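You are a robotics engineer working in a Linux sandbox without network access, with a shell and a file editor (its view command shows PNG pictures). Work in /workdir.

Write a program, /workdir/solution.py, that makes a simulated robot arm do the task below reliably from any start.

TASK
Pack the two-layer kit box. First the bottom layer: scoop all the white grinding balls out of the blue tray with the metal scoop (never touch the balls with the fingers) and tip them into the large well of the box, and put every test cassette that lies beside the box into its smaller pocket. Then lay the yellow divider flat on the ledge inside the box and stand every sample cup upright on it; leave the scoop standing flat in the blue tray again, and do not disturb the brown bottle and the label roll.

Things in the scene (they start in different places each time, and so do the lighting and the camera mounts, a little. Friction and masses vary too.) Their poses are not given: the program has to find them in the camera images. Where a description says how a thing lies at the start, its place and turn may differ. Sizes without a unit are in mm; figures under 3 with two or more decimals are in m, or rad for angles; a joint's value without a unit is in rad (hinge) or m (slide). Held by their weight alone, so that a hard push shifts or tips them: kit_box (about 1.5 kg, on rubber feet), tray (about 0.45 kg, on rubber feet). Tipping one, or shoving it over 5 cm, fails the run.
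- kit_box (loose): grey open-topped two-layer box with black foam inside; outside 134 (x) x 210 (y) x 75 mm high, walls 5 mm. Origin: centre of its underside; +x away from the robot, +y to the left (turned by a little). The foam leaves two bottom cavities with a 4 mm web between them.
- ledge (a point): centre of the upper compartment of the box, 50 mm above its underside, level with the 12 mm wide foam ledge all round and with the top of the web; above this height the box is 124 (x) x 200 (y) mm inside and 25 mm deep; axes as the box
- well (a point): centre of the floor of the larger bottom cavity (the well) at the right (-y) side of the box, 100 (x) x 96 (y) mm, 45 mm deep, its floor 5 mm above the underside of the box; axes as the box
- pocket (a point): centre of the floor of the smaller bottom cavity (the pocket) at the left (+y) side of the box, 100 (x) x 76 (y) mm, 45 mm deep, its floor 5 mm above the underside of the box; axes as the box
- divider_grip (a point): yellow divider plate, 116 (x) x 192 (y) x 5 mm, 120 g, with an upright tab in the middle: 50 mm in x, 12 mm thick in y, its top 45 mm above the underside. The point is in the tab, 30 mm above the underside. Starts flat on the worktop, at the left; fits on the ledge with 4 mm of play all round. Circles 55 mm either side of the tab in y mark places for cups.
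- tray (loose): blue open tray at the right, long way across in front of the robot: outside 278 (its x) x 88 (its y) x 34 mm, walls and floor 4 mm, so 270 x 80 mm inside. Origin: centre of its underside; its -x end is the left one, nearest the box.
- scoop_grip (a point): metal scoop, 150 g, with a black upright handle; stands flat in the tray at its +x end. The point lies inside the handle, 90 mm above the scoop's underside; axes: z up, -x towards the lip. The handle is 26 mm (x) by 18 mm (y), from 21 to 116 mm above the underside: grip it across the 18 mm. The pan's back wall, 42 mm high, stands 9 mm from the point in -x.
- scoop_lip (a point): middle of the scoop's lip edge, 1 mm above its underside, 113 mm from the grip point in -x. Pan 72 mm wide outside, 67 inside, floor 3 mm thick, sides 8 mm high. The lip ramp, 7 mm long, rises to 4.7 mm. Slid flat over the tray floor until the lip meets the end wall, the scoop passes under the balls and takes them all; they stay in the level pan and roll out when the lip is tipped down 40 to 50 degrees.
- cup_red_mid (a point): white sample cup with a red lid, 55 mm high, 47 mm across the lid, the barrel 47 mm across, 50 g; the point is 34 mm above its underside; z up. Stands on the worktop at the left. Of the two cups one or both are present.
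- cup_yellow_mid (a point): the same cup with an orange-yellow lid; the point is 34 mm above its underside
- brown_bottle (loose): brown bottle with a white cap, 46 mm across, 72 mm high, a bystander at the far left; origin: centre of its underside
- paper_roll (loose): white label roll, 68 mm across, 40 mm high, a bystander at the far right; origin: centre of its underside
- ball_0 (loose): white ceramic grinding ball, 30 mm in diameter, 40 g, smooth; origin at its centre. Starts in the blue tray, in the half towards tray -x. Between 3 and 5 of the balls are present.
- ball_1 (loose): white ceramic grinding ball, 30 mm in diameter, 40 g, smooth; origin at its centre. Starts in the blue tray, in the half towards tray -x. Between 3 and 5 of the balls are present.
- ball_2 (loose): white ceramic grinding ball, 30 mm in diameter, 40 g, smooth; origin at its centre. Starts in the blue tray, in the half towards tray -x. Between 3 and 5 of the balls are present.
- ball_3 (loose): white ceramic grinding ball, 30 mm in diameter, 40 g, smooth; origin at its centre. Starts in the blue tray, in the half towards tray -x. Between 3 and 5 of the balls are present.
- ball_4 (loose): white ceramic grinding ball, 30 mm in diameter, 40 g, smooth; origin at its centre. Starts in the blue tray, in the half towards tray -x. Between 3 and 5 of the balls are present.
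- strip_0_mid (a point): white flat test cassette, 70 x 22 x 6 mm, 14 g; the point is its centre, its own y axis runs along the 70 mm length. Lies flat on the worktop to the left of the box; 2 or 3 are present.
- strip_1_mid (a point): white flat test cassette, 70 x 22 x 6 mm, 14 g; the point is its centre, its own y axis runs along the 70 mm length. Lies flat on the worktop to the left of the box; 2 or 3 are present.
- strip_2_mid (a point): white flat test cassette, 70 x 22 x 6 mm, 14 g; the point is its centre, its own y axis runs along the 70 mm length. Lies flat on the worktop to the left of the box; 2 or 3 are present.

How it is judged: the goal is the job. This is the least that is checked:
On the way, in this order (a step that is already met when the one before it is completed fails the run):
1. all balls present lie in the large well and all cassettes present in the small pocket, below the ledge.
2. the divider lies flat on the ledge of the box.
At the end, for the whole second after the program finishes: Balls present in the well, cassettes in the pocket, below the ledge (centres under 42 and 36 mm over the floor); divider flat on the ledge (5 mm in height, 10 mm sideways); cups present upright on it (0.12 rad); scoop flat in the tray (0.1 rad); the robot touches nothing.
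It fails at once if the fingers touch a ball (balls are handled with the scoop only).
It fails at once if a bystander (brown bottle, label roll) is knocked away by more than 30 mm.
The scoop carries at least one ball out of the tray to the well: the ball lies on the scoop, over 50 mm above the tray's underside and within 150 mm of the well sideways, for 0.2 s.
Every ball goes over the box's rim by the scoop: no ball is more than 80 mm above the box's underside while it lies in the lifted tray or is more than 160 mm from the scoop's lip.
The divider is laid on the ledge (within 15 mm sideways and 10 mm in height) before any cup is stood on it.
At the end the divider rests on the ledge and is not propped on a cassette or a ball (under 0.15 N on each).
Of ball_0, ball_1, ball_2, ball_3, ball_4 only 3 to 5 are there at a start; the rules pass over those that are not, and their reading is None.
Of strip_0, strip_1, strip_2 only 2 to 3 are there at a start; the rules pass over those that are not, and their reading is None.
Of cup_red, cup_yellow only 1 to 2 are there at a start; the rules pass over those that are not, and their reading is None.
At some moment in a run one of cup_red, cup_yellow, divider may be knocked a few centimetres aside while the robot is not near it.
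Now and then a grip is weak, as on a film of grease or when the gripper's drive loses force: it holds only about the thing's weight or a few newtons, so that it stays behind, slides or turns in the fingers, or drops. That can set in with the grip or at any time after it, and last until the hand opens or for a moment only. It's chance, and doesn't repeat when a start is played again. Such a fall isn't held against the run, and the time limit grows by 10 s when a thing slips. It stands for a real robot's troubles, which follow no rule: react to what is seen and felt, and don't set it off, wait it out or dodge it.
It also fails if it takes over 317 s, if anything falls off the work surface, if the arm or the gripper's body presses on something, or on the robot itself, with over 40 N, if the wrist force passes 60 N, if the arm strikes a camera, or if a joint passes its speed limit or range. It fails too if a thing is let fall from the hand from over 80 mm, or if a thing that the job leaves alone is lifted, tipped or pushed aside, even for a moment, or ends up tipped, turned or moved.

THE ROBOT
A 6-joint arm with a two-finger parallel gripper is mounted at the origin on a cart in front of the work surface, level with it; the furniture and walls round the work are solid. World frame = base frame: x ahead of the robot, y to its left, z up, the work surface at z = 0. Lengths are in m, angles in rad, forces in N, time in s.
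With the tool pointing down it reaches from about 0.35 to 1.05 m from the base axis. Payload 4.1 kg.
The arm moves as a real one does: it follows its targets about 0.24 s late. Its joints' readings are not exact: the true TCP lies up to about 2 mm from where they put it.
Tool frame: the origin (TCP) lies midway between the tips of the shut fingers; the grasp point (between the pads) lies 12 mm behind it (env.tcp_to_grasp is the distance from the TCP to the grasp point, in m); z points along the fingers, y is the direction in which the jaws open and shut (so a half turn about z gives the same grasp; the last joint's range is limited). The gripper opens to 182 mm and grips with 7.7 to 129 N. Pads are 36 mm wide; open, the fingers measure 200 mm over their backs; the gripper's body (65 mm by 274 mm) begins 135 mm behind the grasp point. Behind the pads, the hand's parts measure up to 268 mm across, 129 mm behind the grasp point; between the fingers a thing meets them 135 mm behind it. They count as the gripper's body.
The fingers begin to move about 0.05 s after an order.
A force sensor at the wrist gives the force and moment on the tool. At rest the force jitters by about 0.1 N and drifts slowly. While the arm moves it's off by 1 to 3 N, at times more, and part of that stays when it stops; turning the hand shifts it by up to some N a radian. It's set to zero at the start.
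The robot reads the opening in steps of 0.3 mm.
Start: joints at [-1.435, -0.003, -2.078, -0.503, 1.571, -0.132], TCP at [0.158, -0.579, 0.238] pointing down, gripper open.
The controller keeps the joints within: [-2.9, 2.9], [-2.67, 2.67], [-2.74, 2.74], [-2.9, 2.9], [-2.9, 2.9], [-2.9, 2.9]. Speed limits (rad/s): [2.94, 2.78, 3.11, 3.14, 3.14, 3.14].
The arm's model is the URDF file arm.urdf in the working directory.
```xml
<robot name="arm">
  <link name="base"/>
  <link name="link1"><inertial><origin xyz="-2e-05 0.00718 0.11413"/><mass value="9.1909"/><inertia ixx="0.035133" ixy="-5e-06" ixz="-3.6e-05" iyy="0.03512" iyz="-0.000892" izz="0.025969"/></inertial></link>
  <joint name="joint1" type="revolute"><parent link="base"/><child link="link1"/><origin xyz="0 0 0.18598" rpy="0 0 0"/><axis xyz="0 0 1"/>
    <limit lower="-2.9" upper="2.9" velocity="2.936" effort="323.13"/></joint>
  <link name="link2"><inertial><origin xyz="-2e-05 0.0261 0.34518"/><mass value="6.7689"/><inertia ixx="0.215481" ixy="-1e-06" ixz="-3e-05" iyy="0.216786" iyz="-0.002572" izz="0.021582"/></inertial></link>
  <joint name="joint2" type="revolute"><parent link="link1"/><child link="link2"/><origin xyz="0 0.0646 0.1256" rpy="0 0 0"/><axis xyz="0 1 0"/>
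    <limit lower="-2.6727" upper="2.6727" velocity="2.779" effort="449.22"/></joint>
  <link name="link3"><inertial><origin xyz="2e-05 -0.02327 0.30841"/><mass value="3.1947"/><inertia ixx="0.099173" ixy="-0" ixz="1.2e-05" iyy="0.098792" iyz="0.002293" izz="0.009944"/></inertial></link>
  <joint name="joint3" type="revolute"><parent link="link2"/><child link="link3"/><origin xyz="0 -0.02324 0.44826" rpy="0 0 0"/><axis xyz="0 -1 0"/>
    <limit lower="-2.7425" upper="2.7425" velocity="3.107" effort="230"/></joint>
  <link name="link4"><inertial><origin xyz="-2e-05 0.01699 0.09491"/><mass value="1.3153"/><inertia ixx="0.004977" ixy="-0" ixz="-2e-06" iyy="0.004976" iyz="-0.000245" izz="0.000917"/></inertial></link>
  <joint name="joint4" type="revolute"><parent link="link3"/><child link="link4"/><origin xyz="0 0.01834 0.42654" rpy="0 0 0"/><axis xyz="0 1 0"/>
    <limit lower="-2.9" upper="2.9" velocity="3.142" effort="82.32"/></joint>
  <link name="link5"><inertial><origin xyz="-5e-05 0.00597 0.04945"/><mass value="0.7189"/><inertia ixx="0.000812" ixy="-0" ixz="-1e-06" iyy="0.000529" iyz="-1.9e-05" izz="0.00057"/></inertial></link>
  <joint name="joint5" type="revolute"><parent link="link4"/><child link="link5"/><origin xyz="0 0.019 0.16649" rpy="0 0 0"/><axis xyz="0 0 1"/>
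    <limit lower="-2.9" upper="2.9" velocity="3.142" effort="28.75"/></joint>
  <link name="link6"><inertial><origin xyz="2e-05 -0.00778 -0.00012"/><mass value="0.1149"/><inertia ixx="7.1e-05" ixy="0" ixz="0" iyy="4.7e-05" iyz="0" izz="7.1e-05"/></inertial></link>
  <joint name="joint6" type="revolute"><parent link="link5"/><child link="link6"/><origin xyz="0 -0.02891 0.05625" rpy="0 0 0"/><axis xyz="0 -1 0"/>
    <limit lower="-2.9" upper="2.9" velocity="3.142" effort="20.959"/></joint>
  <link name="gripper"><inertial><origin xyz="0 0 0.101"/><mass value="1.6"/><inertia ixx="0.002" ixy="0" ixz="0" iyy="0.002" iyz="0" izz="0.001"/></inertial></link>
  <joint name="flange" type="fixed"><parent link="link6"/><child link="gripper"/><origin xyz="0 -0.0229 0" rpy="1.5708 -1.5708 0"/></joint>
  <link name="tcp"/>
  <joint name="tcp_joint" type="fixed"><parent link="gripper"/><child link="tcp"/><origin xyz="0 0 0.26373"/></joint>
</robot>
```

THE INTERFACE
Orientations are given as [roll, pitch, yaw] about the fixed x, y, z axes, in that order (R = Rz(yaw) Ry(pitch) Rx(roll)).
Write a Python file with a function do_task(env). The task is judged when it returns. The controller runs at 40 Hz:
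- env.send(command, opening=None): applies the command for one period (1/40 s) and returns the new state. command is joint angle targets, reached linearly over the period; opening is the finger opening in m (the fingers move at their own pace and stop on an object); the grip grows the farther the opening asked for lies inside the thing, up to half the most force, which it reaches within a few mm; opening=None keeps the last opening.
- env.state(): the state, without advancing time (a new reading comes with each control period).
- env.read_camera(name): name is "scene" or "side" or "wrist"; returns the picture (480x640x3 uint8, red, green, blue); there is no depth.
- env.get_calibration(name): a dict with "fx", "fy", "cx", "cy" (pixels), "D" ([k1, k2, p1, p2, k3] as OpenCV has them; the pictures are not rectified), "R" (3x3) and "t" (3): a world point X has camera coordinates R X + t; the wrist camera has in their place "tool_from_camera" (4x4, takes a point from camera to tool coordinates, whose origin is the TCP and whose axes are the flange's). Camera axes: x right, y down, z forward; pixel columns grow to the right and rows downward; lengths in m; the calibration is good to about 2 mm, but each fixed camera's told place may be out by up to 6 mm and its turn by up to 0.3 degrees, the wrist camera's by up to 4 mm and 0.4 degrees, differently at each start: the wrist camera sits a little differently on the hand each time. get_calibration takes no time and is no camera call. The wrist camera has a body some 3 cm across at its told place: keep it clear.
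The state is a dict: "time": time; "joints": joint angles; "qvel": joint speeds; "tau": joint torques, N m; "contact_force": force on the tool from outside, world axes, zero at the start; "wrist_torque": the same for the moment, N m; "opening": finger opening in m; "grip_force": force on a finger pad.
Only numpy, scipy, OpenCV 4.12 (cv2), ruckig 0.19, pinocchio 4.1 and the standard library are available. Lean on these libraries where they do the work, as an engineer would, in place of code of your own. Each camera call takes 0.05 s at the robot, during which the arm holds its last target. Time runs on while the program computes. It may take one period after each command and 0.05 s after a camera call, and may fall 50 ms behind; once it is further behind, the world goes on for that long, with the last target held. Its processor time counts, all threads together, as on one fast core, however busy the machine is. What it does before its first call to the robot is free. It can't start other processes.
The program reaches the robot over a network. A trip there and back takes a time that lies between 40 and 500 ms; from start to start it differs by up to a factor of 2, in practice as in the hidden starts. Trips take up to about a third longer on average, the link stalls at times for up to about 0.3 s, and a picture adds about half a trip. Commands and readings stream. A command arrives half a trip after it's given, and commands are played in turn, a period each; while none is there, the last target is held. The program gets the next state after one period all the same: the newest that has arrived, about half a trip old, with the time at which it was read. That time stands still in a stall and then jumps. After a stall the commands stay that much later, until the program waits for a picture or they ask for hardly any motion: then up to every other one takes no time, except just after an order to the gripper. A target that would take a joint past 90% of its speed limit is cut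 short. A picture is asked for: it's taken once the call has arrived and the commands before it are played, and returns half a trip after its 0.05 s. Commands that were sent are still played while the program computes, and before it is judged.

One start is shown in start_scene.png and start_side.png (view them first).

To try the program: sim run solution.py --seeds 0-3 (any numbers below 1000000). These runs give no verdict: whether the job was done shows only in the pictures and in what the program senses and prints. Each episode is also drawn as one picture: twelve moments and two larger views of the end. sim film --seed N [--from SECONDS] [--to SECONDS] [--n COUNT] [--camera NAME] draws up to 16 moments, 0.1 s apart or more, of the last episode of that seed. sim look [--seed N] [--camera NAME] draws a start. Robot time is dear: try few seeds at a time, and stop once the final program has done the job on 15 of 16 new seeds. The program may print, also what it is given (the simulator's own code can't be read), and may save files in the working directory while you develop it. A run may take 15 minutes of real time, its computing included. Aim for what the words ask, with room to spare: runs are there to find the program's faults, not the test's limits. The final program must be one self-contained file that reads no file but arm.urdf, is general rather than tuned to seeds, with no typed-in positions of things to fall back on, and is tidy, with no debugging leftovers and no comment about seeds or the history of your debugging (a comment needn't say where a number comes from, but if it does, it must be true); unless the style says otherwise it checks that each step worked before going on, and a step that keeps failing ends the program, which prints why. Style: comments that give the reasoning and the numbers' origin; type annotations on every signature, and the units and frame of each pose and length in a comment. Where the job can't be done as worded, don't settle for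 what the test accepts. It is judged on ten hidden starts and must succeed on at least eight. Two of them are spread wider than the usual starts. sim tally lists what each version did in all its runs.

View /workdir/start_scene.png

View /workdir/start_side.png

```bash
cd /workdir; ls -la; sim --help; sim run --help; sim look --help; sim film --help; nproc; python -V
```

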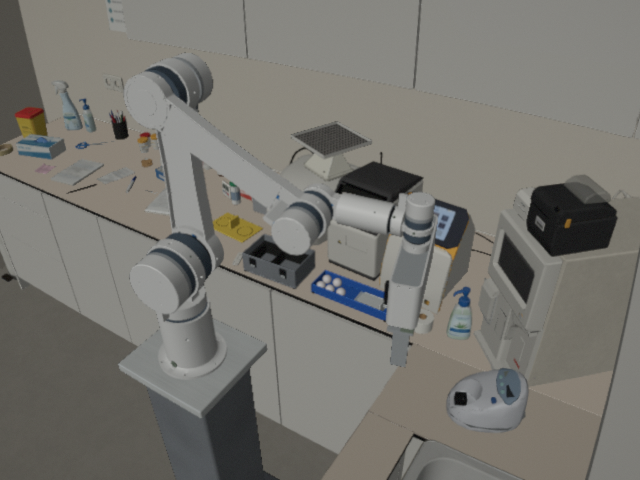

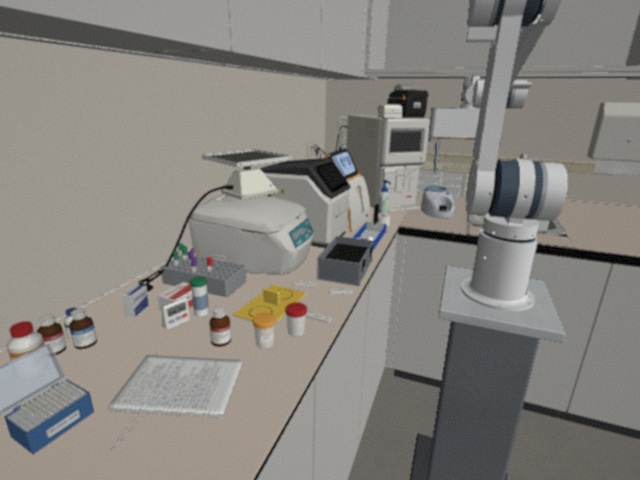

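```text
total 852
drwxr-xr-x  3 agent agent   4096 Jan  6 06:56 .
drwxr-xr-x 23 root  root    4096 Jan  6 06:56 ..
-rw-r--r--  1 agent agent   3058 Jan  1  1970 arm.urdf
drwxr-xr-x  2 agent agent   4096 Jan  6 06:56 pics
-rw-r--r--  1 agent agent 371826 Jan  1  1970 start_scene.png
-rw-r--r--  1 agent agent 483223 Jan  1  1970 start_side.png
usage: sim [-h] {run,look,film,tally} ...

positional arguments:
  {run,look,film,tally}

options:
  -h, --help            show this help message and exit
usage: sim run [-h] [--seeds SEEDS] [--film] program

positional arguments:
  program

options:
  -h, --help     show this help message and exit
  --seeds SEEDS
  --film
usage: sim look [-h] [--seed SEED] [--camera CAMERA]

options:
  -h, --help       show this help message and exit
  --seed SEED
  --camera CAMERA
usage: sim film [-h] [--seed SEED] [--from START] [--to STOP] [--n N]
                [--camera CAMERA]

options:
  -h, --help       show this help message and exit
  --seed SEED
  --from START
  --to STOP
  --n N
  --camera CAMERA
4
Python 3.13.15
```

```bash
cd /workdir; for s in 0 1 2 3; do sim look --seed $s; done; sim look --seed 0 --camera wrist; ls pics; sim tally; python -c "import cv2,pinocchio,ruckig,scipy;print(cv2.__version__)"; python -c "import matplotlib"; python -c "import mujoco"
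```

```text
picture: /workdir/pics/look_1.png
picture: /workdir/pics/look_2.png
picture: /workdir/pics/look_3.png
picture: /workdir/pics/look_4.png
picture: /workdir/pics/look_5.png
look_1.png
look_2.png
look_3.png
look_4.png
look_5.png
no runs yet
4.12.0
Traceback (most recent call last):
  File "<string>", line 1, in <module>
    import matplotlib
ModuleNotFoundError: No module named 'matplotlib'
```

View /workdir/pics/look_1.png

View /workdir/pics/look_2.png

View /workdir/pics/look_5.png

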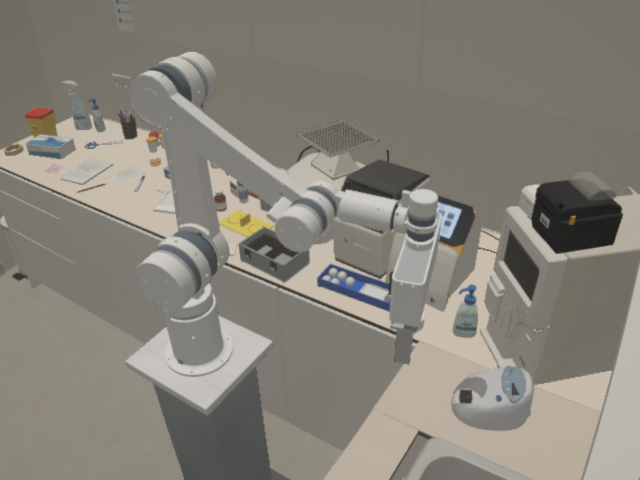

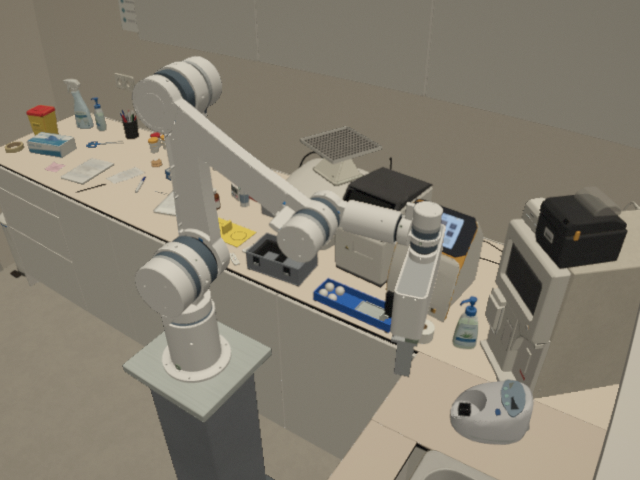

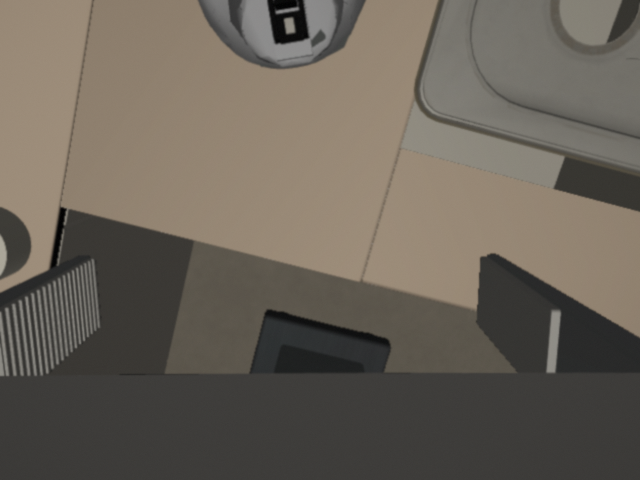

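```bash
cd /workdir; mkdir -p dev; cat > dev/p0.py <<'E'
import numpy as np, cv2, pickle
def do_task(env):
    np.set_printoptions(precision=4,suppress=True)
    d={}
    for n in ('scene','side','wrist'):
        c=env.get_calibration(n); print(n,c); d[n]=c; d[n+'_img']=env.read_camera(n); print(env.state()['time'])
    print(env.state(), env.tcp_to_grasp)
    pickle.dump(d,open('dev/p0.pkl','wb'))
    print([a for a in dir(env) if not a.startswith('_')])
E
sim run dev/p0.py --seeds 0; ls dev
python - <<'E'
import pinocchio as pin, numpy as np
np.set_printoptions(precision=4,suppress=True)
m=pin.buildModelFromUrdf('arm.urdf');d=m.createData()
q=np.array([-1.435, -0.003, -2.078, -0.503, 1.571, -0.132])
pin.framesForwardKinematics(m,d,q)
for f,o in zip(m.frames,d.oMf): print(f.name,o.translation)
print(d.oMf[m.getFrameId('tcp')].rotation)
E
```

```text
seed 0: ran (2.31 s)
  peaks (forces smoothed over 0.04 s; joint_speed as a share of its limit): {'wrist_N': 0.03, 'joint_speed': 0.0}
  printed:
    scene {'fx': 559.0882654492751, 'fy': 559.0882654492751, 'cx': 319.0512572670803, 'cy': 236.8665387172463, 'D': array([-0.1443,  0.    ,  0.    ,  0.    ,  0.    ]), 'R': array([[ 0.5361, -0.8437, -0.0276],
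           [-0.4943, -0.2872, -0.8205],
           [ 0.6843,  0.4535, -0.571 ]]), 't': array([-0.3509,  0.3353,  1.6183])}
    0.2333
    side {'fx': 385.07371481235964, 'fy': 385.07371481235964, 'cx': 316.2013301339584, 'cy': 237.3092143037843, 'D': array([0.0059, 0.    , 0.    , 0.    , 0.    ]), 'R': array([[-0.9392, -0.343 , -0.0141],
           [-0.1004,  0.3136, -0.9442],
           [ 0.3283, -0.8854, -0.329 ]]), 't': array([0.5303, 0.1516, 1.1437])}
    0.5833
    wrist {'fx': 522.4879244595879, 'fy': 522.4879244595879, 'cx': 317.96417659046006, 'cy': 238.8105664182399, 'D': array([0.0267, 0.    , 0.    , 0.    , 0.    ]), 'tool_from_camera': array([[-0.0008, -0.9792, -0.2028,  0.0726],
           [ 1.    , -0.0007, -0.0006,  0.0143],
           [ 0.0004, -0.2028,  0.9792, -0.2445],
           [ 0.    ,  0.    ,  0.    ,  1.    ]])}
    0.9083
    {'time': 0.9083, 'joints': array([-1.4355, -0.003 , -2.0784, -0.5032,  1.5708, -0.1315]), 'qvel': array([ 0.    , -0.0009, -0.0028, -0.0026,  0.0007,  0.0018]), 'tau': array([ -0.0124, -45.8156,  28.6315,  -6.4565,  -0.0135,   0.0077]), 'contact_force': array([ 0.0414, -0.0374,  0.0099]), 'wrist_torque': array([-0.0069,  0.0052, -0.    ]), 'grip_force': 0.0, 'opening': 0.182182} 0.0115
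    ['Unreachable', 'get_calibration', 'read_camera', 'send', 'state', 'tcp_to_grasp']
1 run
p0.pkl
p0.py
universe [0. 0. 0.]
base [0. 0. 0.]
joint1 [0.    0.    0.186]
link1 [0.    0.    0.186]
joint2 [0.064  0.0087 0.3116]
link2 [0.064  0.0087 0.3116]
joint3 [0.0408 0.0069 0.7598]
link3 [0.0408 0.0069 0.7598]
joint4 [ 0.1095 -0.3606  0.5538]
link4 [ 0.1095 -0.3606  0.5538]
joint5 [ 0.1509 -0.523   0.5536]
link5 [ 0.1509 -0.523   0.5536]
joint6 [ 0.1585 -0.5787  0.5246]
link6 [ 0.1585 -0.5787  0.5246]
flange [ 0.1585 -0.5787  0.5017]
gripper [ 0.1585 -0.5787  0.5017]
tcp_joint [ 0.1585 -0.5783  0.238 ]
tcp [ 0.1585 -0.5783  0.238 ]
[[ 0.2646 -0.9644  0.    ]
 [-0.9644 -0.2646  0.0012]
 [-0.0012 -0.0004 -1.    ]]
```

```bash
cd /workdir; cat > dev/top.py <<'E'
import numpy as np, cv2, pickle
d=pickle.load(open('dev/p0.pkl','rb'))
outs=[]
for n in ('scene','side'):
    c=d[n];K=np.array([[c['fx'],0,c['cx']],[0,c['fy'],c['cy']],[0,0,1]])
    ys=np.linspace(0.8,-0.8,1280);xs=np.linspace(0.9,0.25,520)
    Y,X=np.meshgrid(ys,xs);P=np.stack([X,Y,0*X],-1).reshape(-1,3)
    uv=cv2.projectPoints(P,cv2.Rodrigues(c['R'])[0],c['t'],K,c['D'])[0].reshape(520,1280,2).astype('f4')
    o=cv2.remap(d[n+'_img'],uv[...,0],uv[...,1],cv2.INTER_CUBIC)[...,::-1].copy()
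    for y in np.arange(-.7,.8,.1):
        u=int((0.8-y)*800);cv2.line(o,(u,0),(u,519),(0,255,0),1);cv2.putText(o,'%.1f'%y,(u,12),0,.4,(0,0,255))
    for x in np.arange(.3,.9,.1):
        v=int((0.9-x)*800);cv2.line(o,(0,v),(1279,v),(0,255,0),1);cv2.putText(o,'%.1f'%x,(0,v),0,.4,(0,0,255))
    outs.append(o)
cv2.imwrite('dev/top.png',np.vstack(outs))
cv2.imwrite('dev/z.png',np.vstack([cv2.resize(d['scene_img'][100:350,180:500,::-1],None,fx=3.5,fy=3.5,interpolation=cv2.INTER_CUBIC),cv2.resize(d['side_img'][100:370,140:460,::-1],None,fx=3.5,fy=3.5,interpolation=cv2.INTER_CUBIC)]))
E
python dev/top.py
```

View /workdir/dev/top.png

View /workdir/dev/z.png

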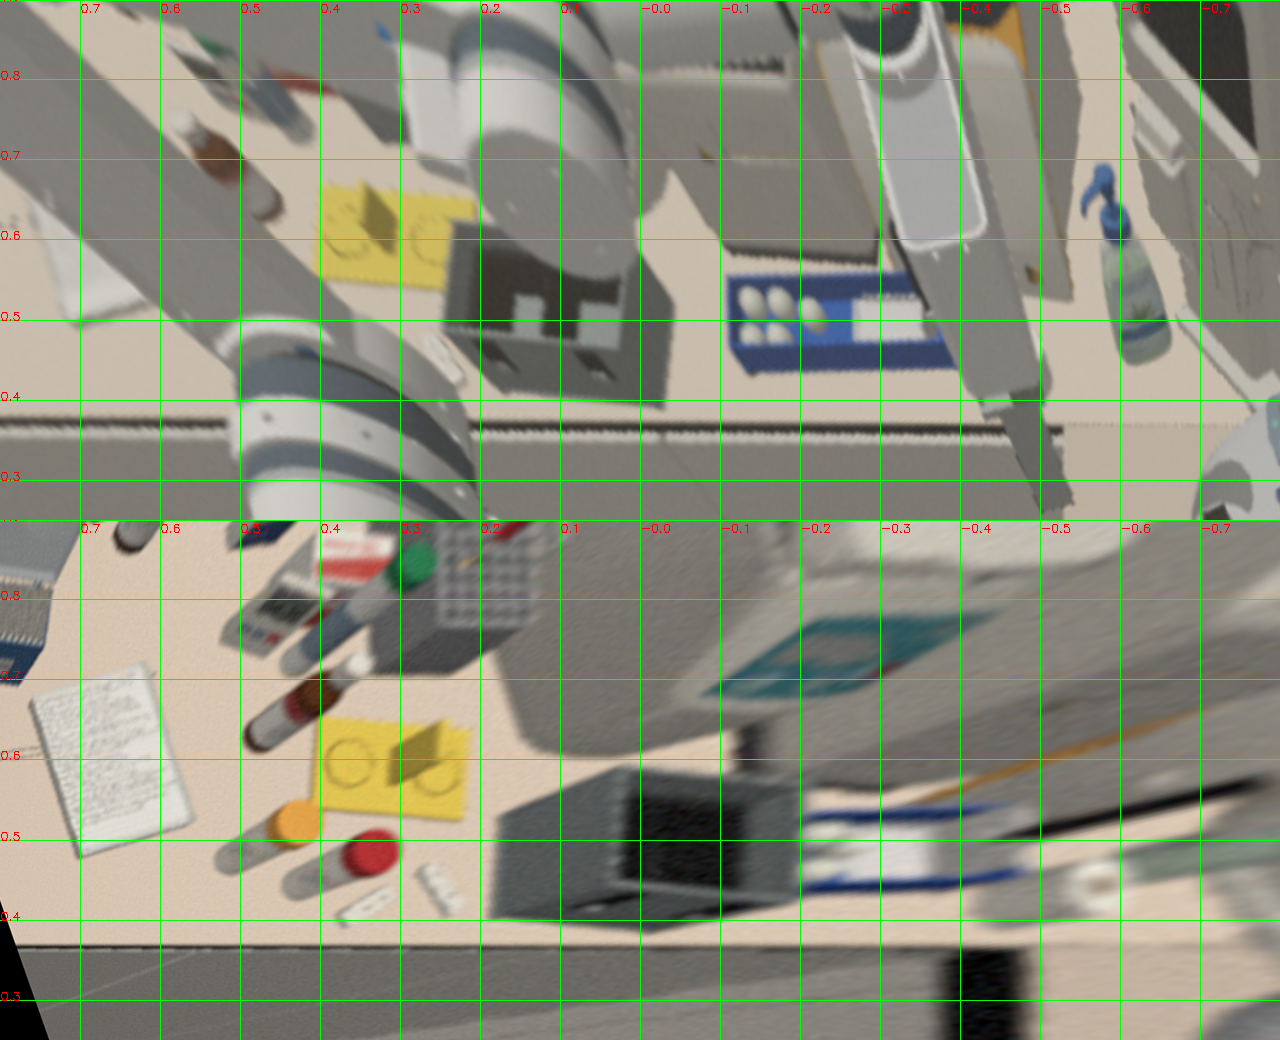

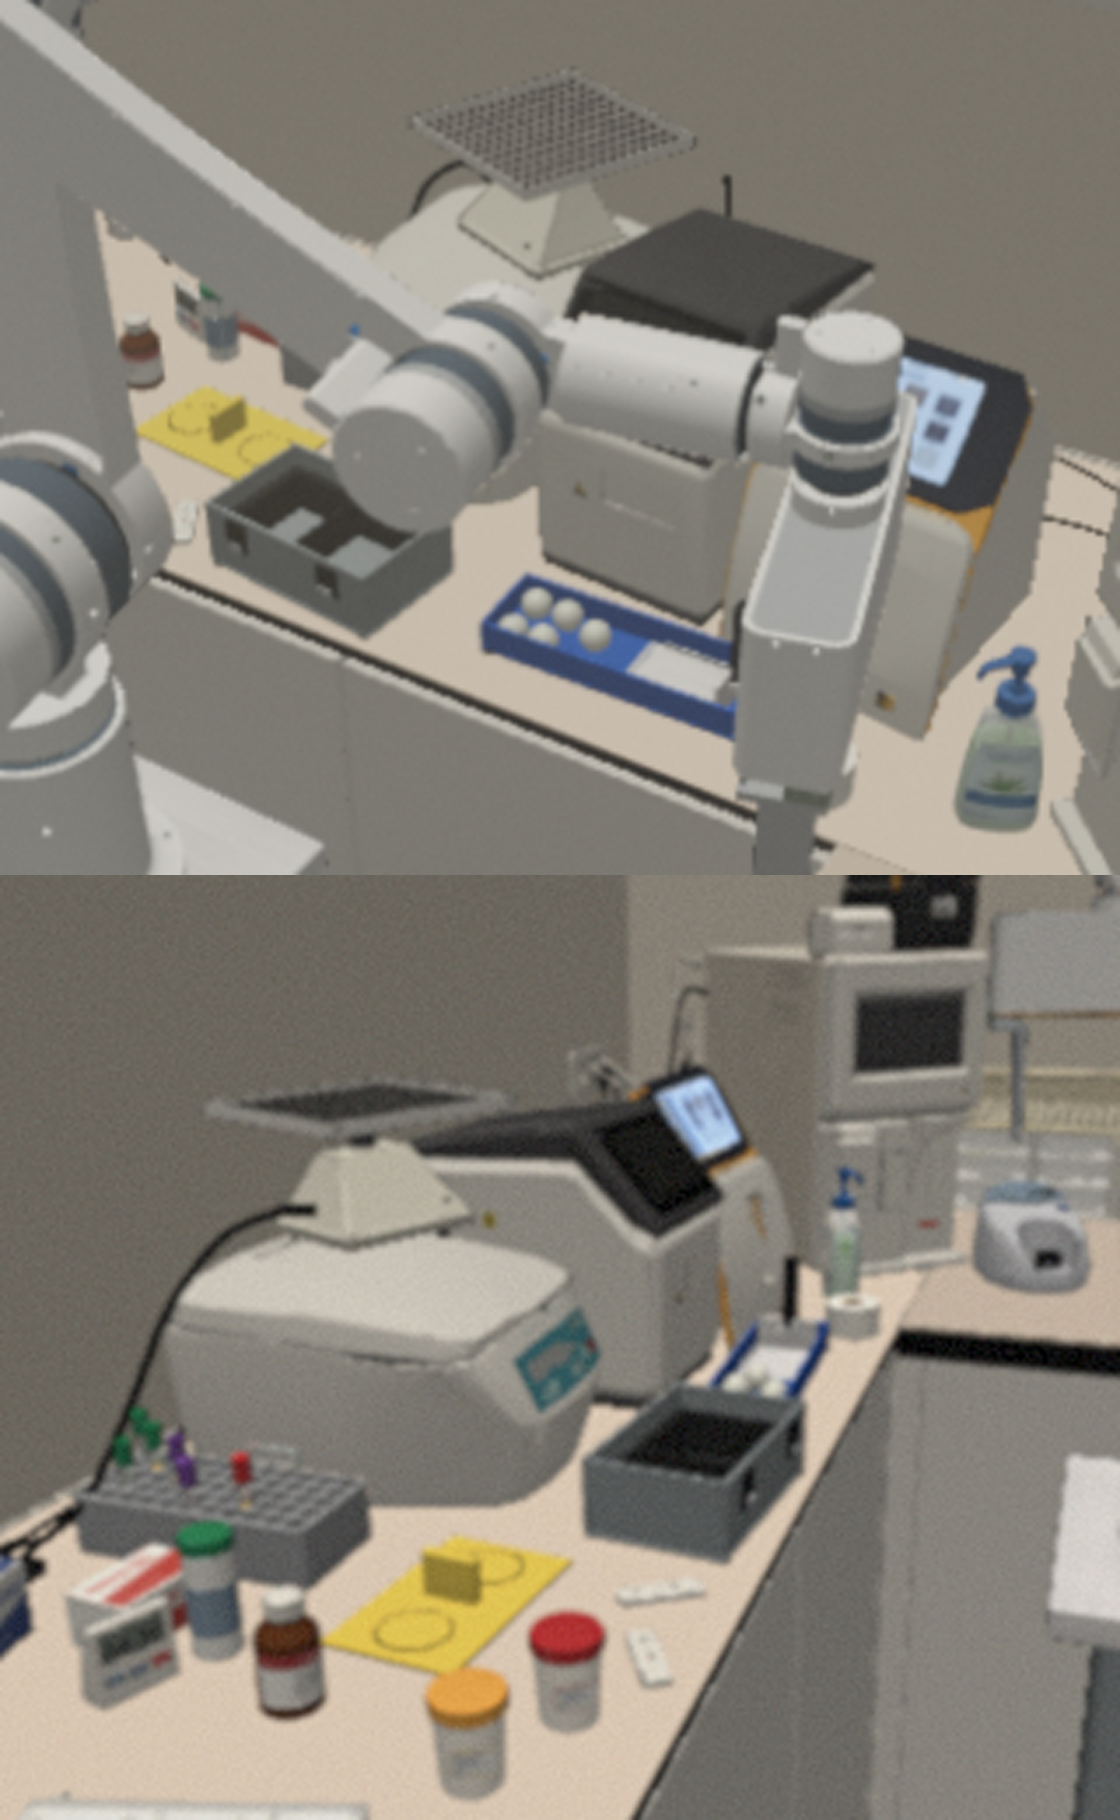

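```bash
cd /workdir; cat > dev/tri.py <<'E'
import numpy as np, cv2, pickle
np.set_printoptions(precision=3,suppress=True)
d=pickle.load(open('dev/p0.pkl','rb'))
def ray(n,uv):
    c=d[n];K=np.array([[c['fx'],0,c['cx']],[0,c['fy'],c['cy']],[0,0,1]])
    p=cv2.undistortPoints(np.array([[uv]],float),K,c['D'])[0,0]
    v=c['R'].T@np.r_[p,1];return -c['R'].T@c['t'],v/np.linalg.norm(v)
def tri(a,b):
    o1,v1=ray('scene',a);o2,v2=ray('side',b)
    s=np.linalg.lstsq(np.c_[v1,-v2],o2-o1,rcond=None)[0]
    return (o1+s[0]*v1+o2+s[1]*v2)/2, np.linalg.norm(o1+s[0]*v1-o2-s[1]*v2)
def yl(a,b):
    o1,v1=ray('scene',a);o2,v2=ray('side',b)
    s=np.linalg.solve(np.c_[v1,-v2][[0,2]],(o2-o1)[[0,2]]);return (o1+s[0]*v1)[[0,2]]
S=lambda u,v:(180+u/3.5,100+v/3.5)
D=lambda u,v:(140+u/3.5,100+(v-875)/3.5)
if __name__=='__main__':
  print('screen TR',tri(S(984,382),D(672,1078)), tri(S(984,382),D(705,1075)))
  print('screen BR',tri(S(945,485),D(743,1145)))
  print('blk top', tri(S(585,268),D(575,1125)),tri(S(700,210),D(410,1145)))
  print('soap',tri(S(1020,655),D(845,1172)))
  print('handle',tri(S(738,608),D(791,1258)))
  print('white front corner',tri(S(712,470),D(718,1215)), tri(S(545,415),D(660,1250)))
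cv2.imwrite('dev/z.png',np.hstack([d['scene_img'],d['side_img']])[...,::-1])
E
python dev/tri.py; python -c "import mujoco; print(mujoco.__version__)"
```

View /workdir/dev/z.png

```text
screen TR (array([ 0.67 , -0.512,  0.291]), np.float64(0.007577047556775766)) (array([ 0.634, -0.521,  0.303]), np.float64(0.01111258145548472))
screen BR (array([ 0.583, -0.514,  0.22 ]), np.float64(0.018440218774736318))
blk top (array([ 0.65 , -0.122,  0.3  ]), np.float64(0.0027750358696764263)) (array([ 0.853, -0.139,  0.27 ]), np.float64(0.011975983905346889))
soap (array([ 0.471, -0.63 ,  0.166]), np.float64(0.01134007462805989))
handle (array([ 0.481, -0.375,  0.109]), np.float64(0.004311386352538051))
white front corner (array([ 0.556, -0.305,  0.179]), np.float64(0.019958589626637224)) (array([ 0.565, -0.126,  0.179]), np.float64(0.01273973499961867))
3.10.0
```

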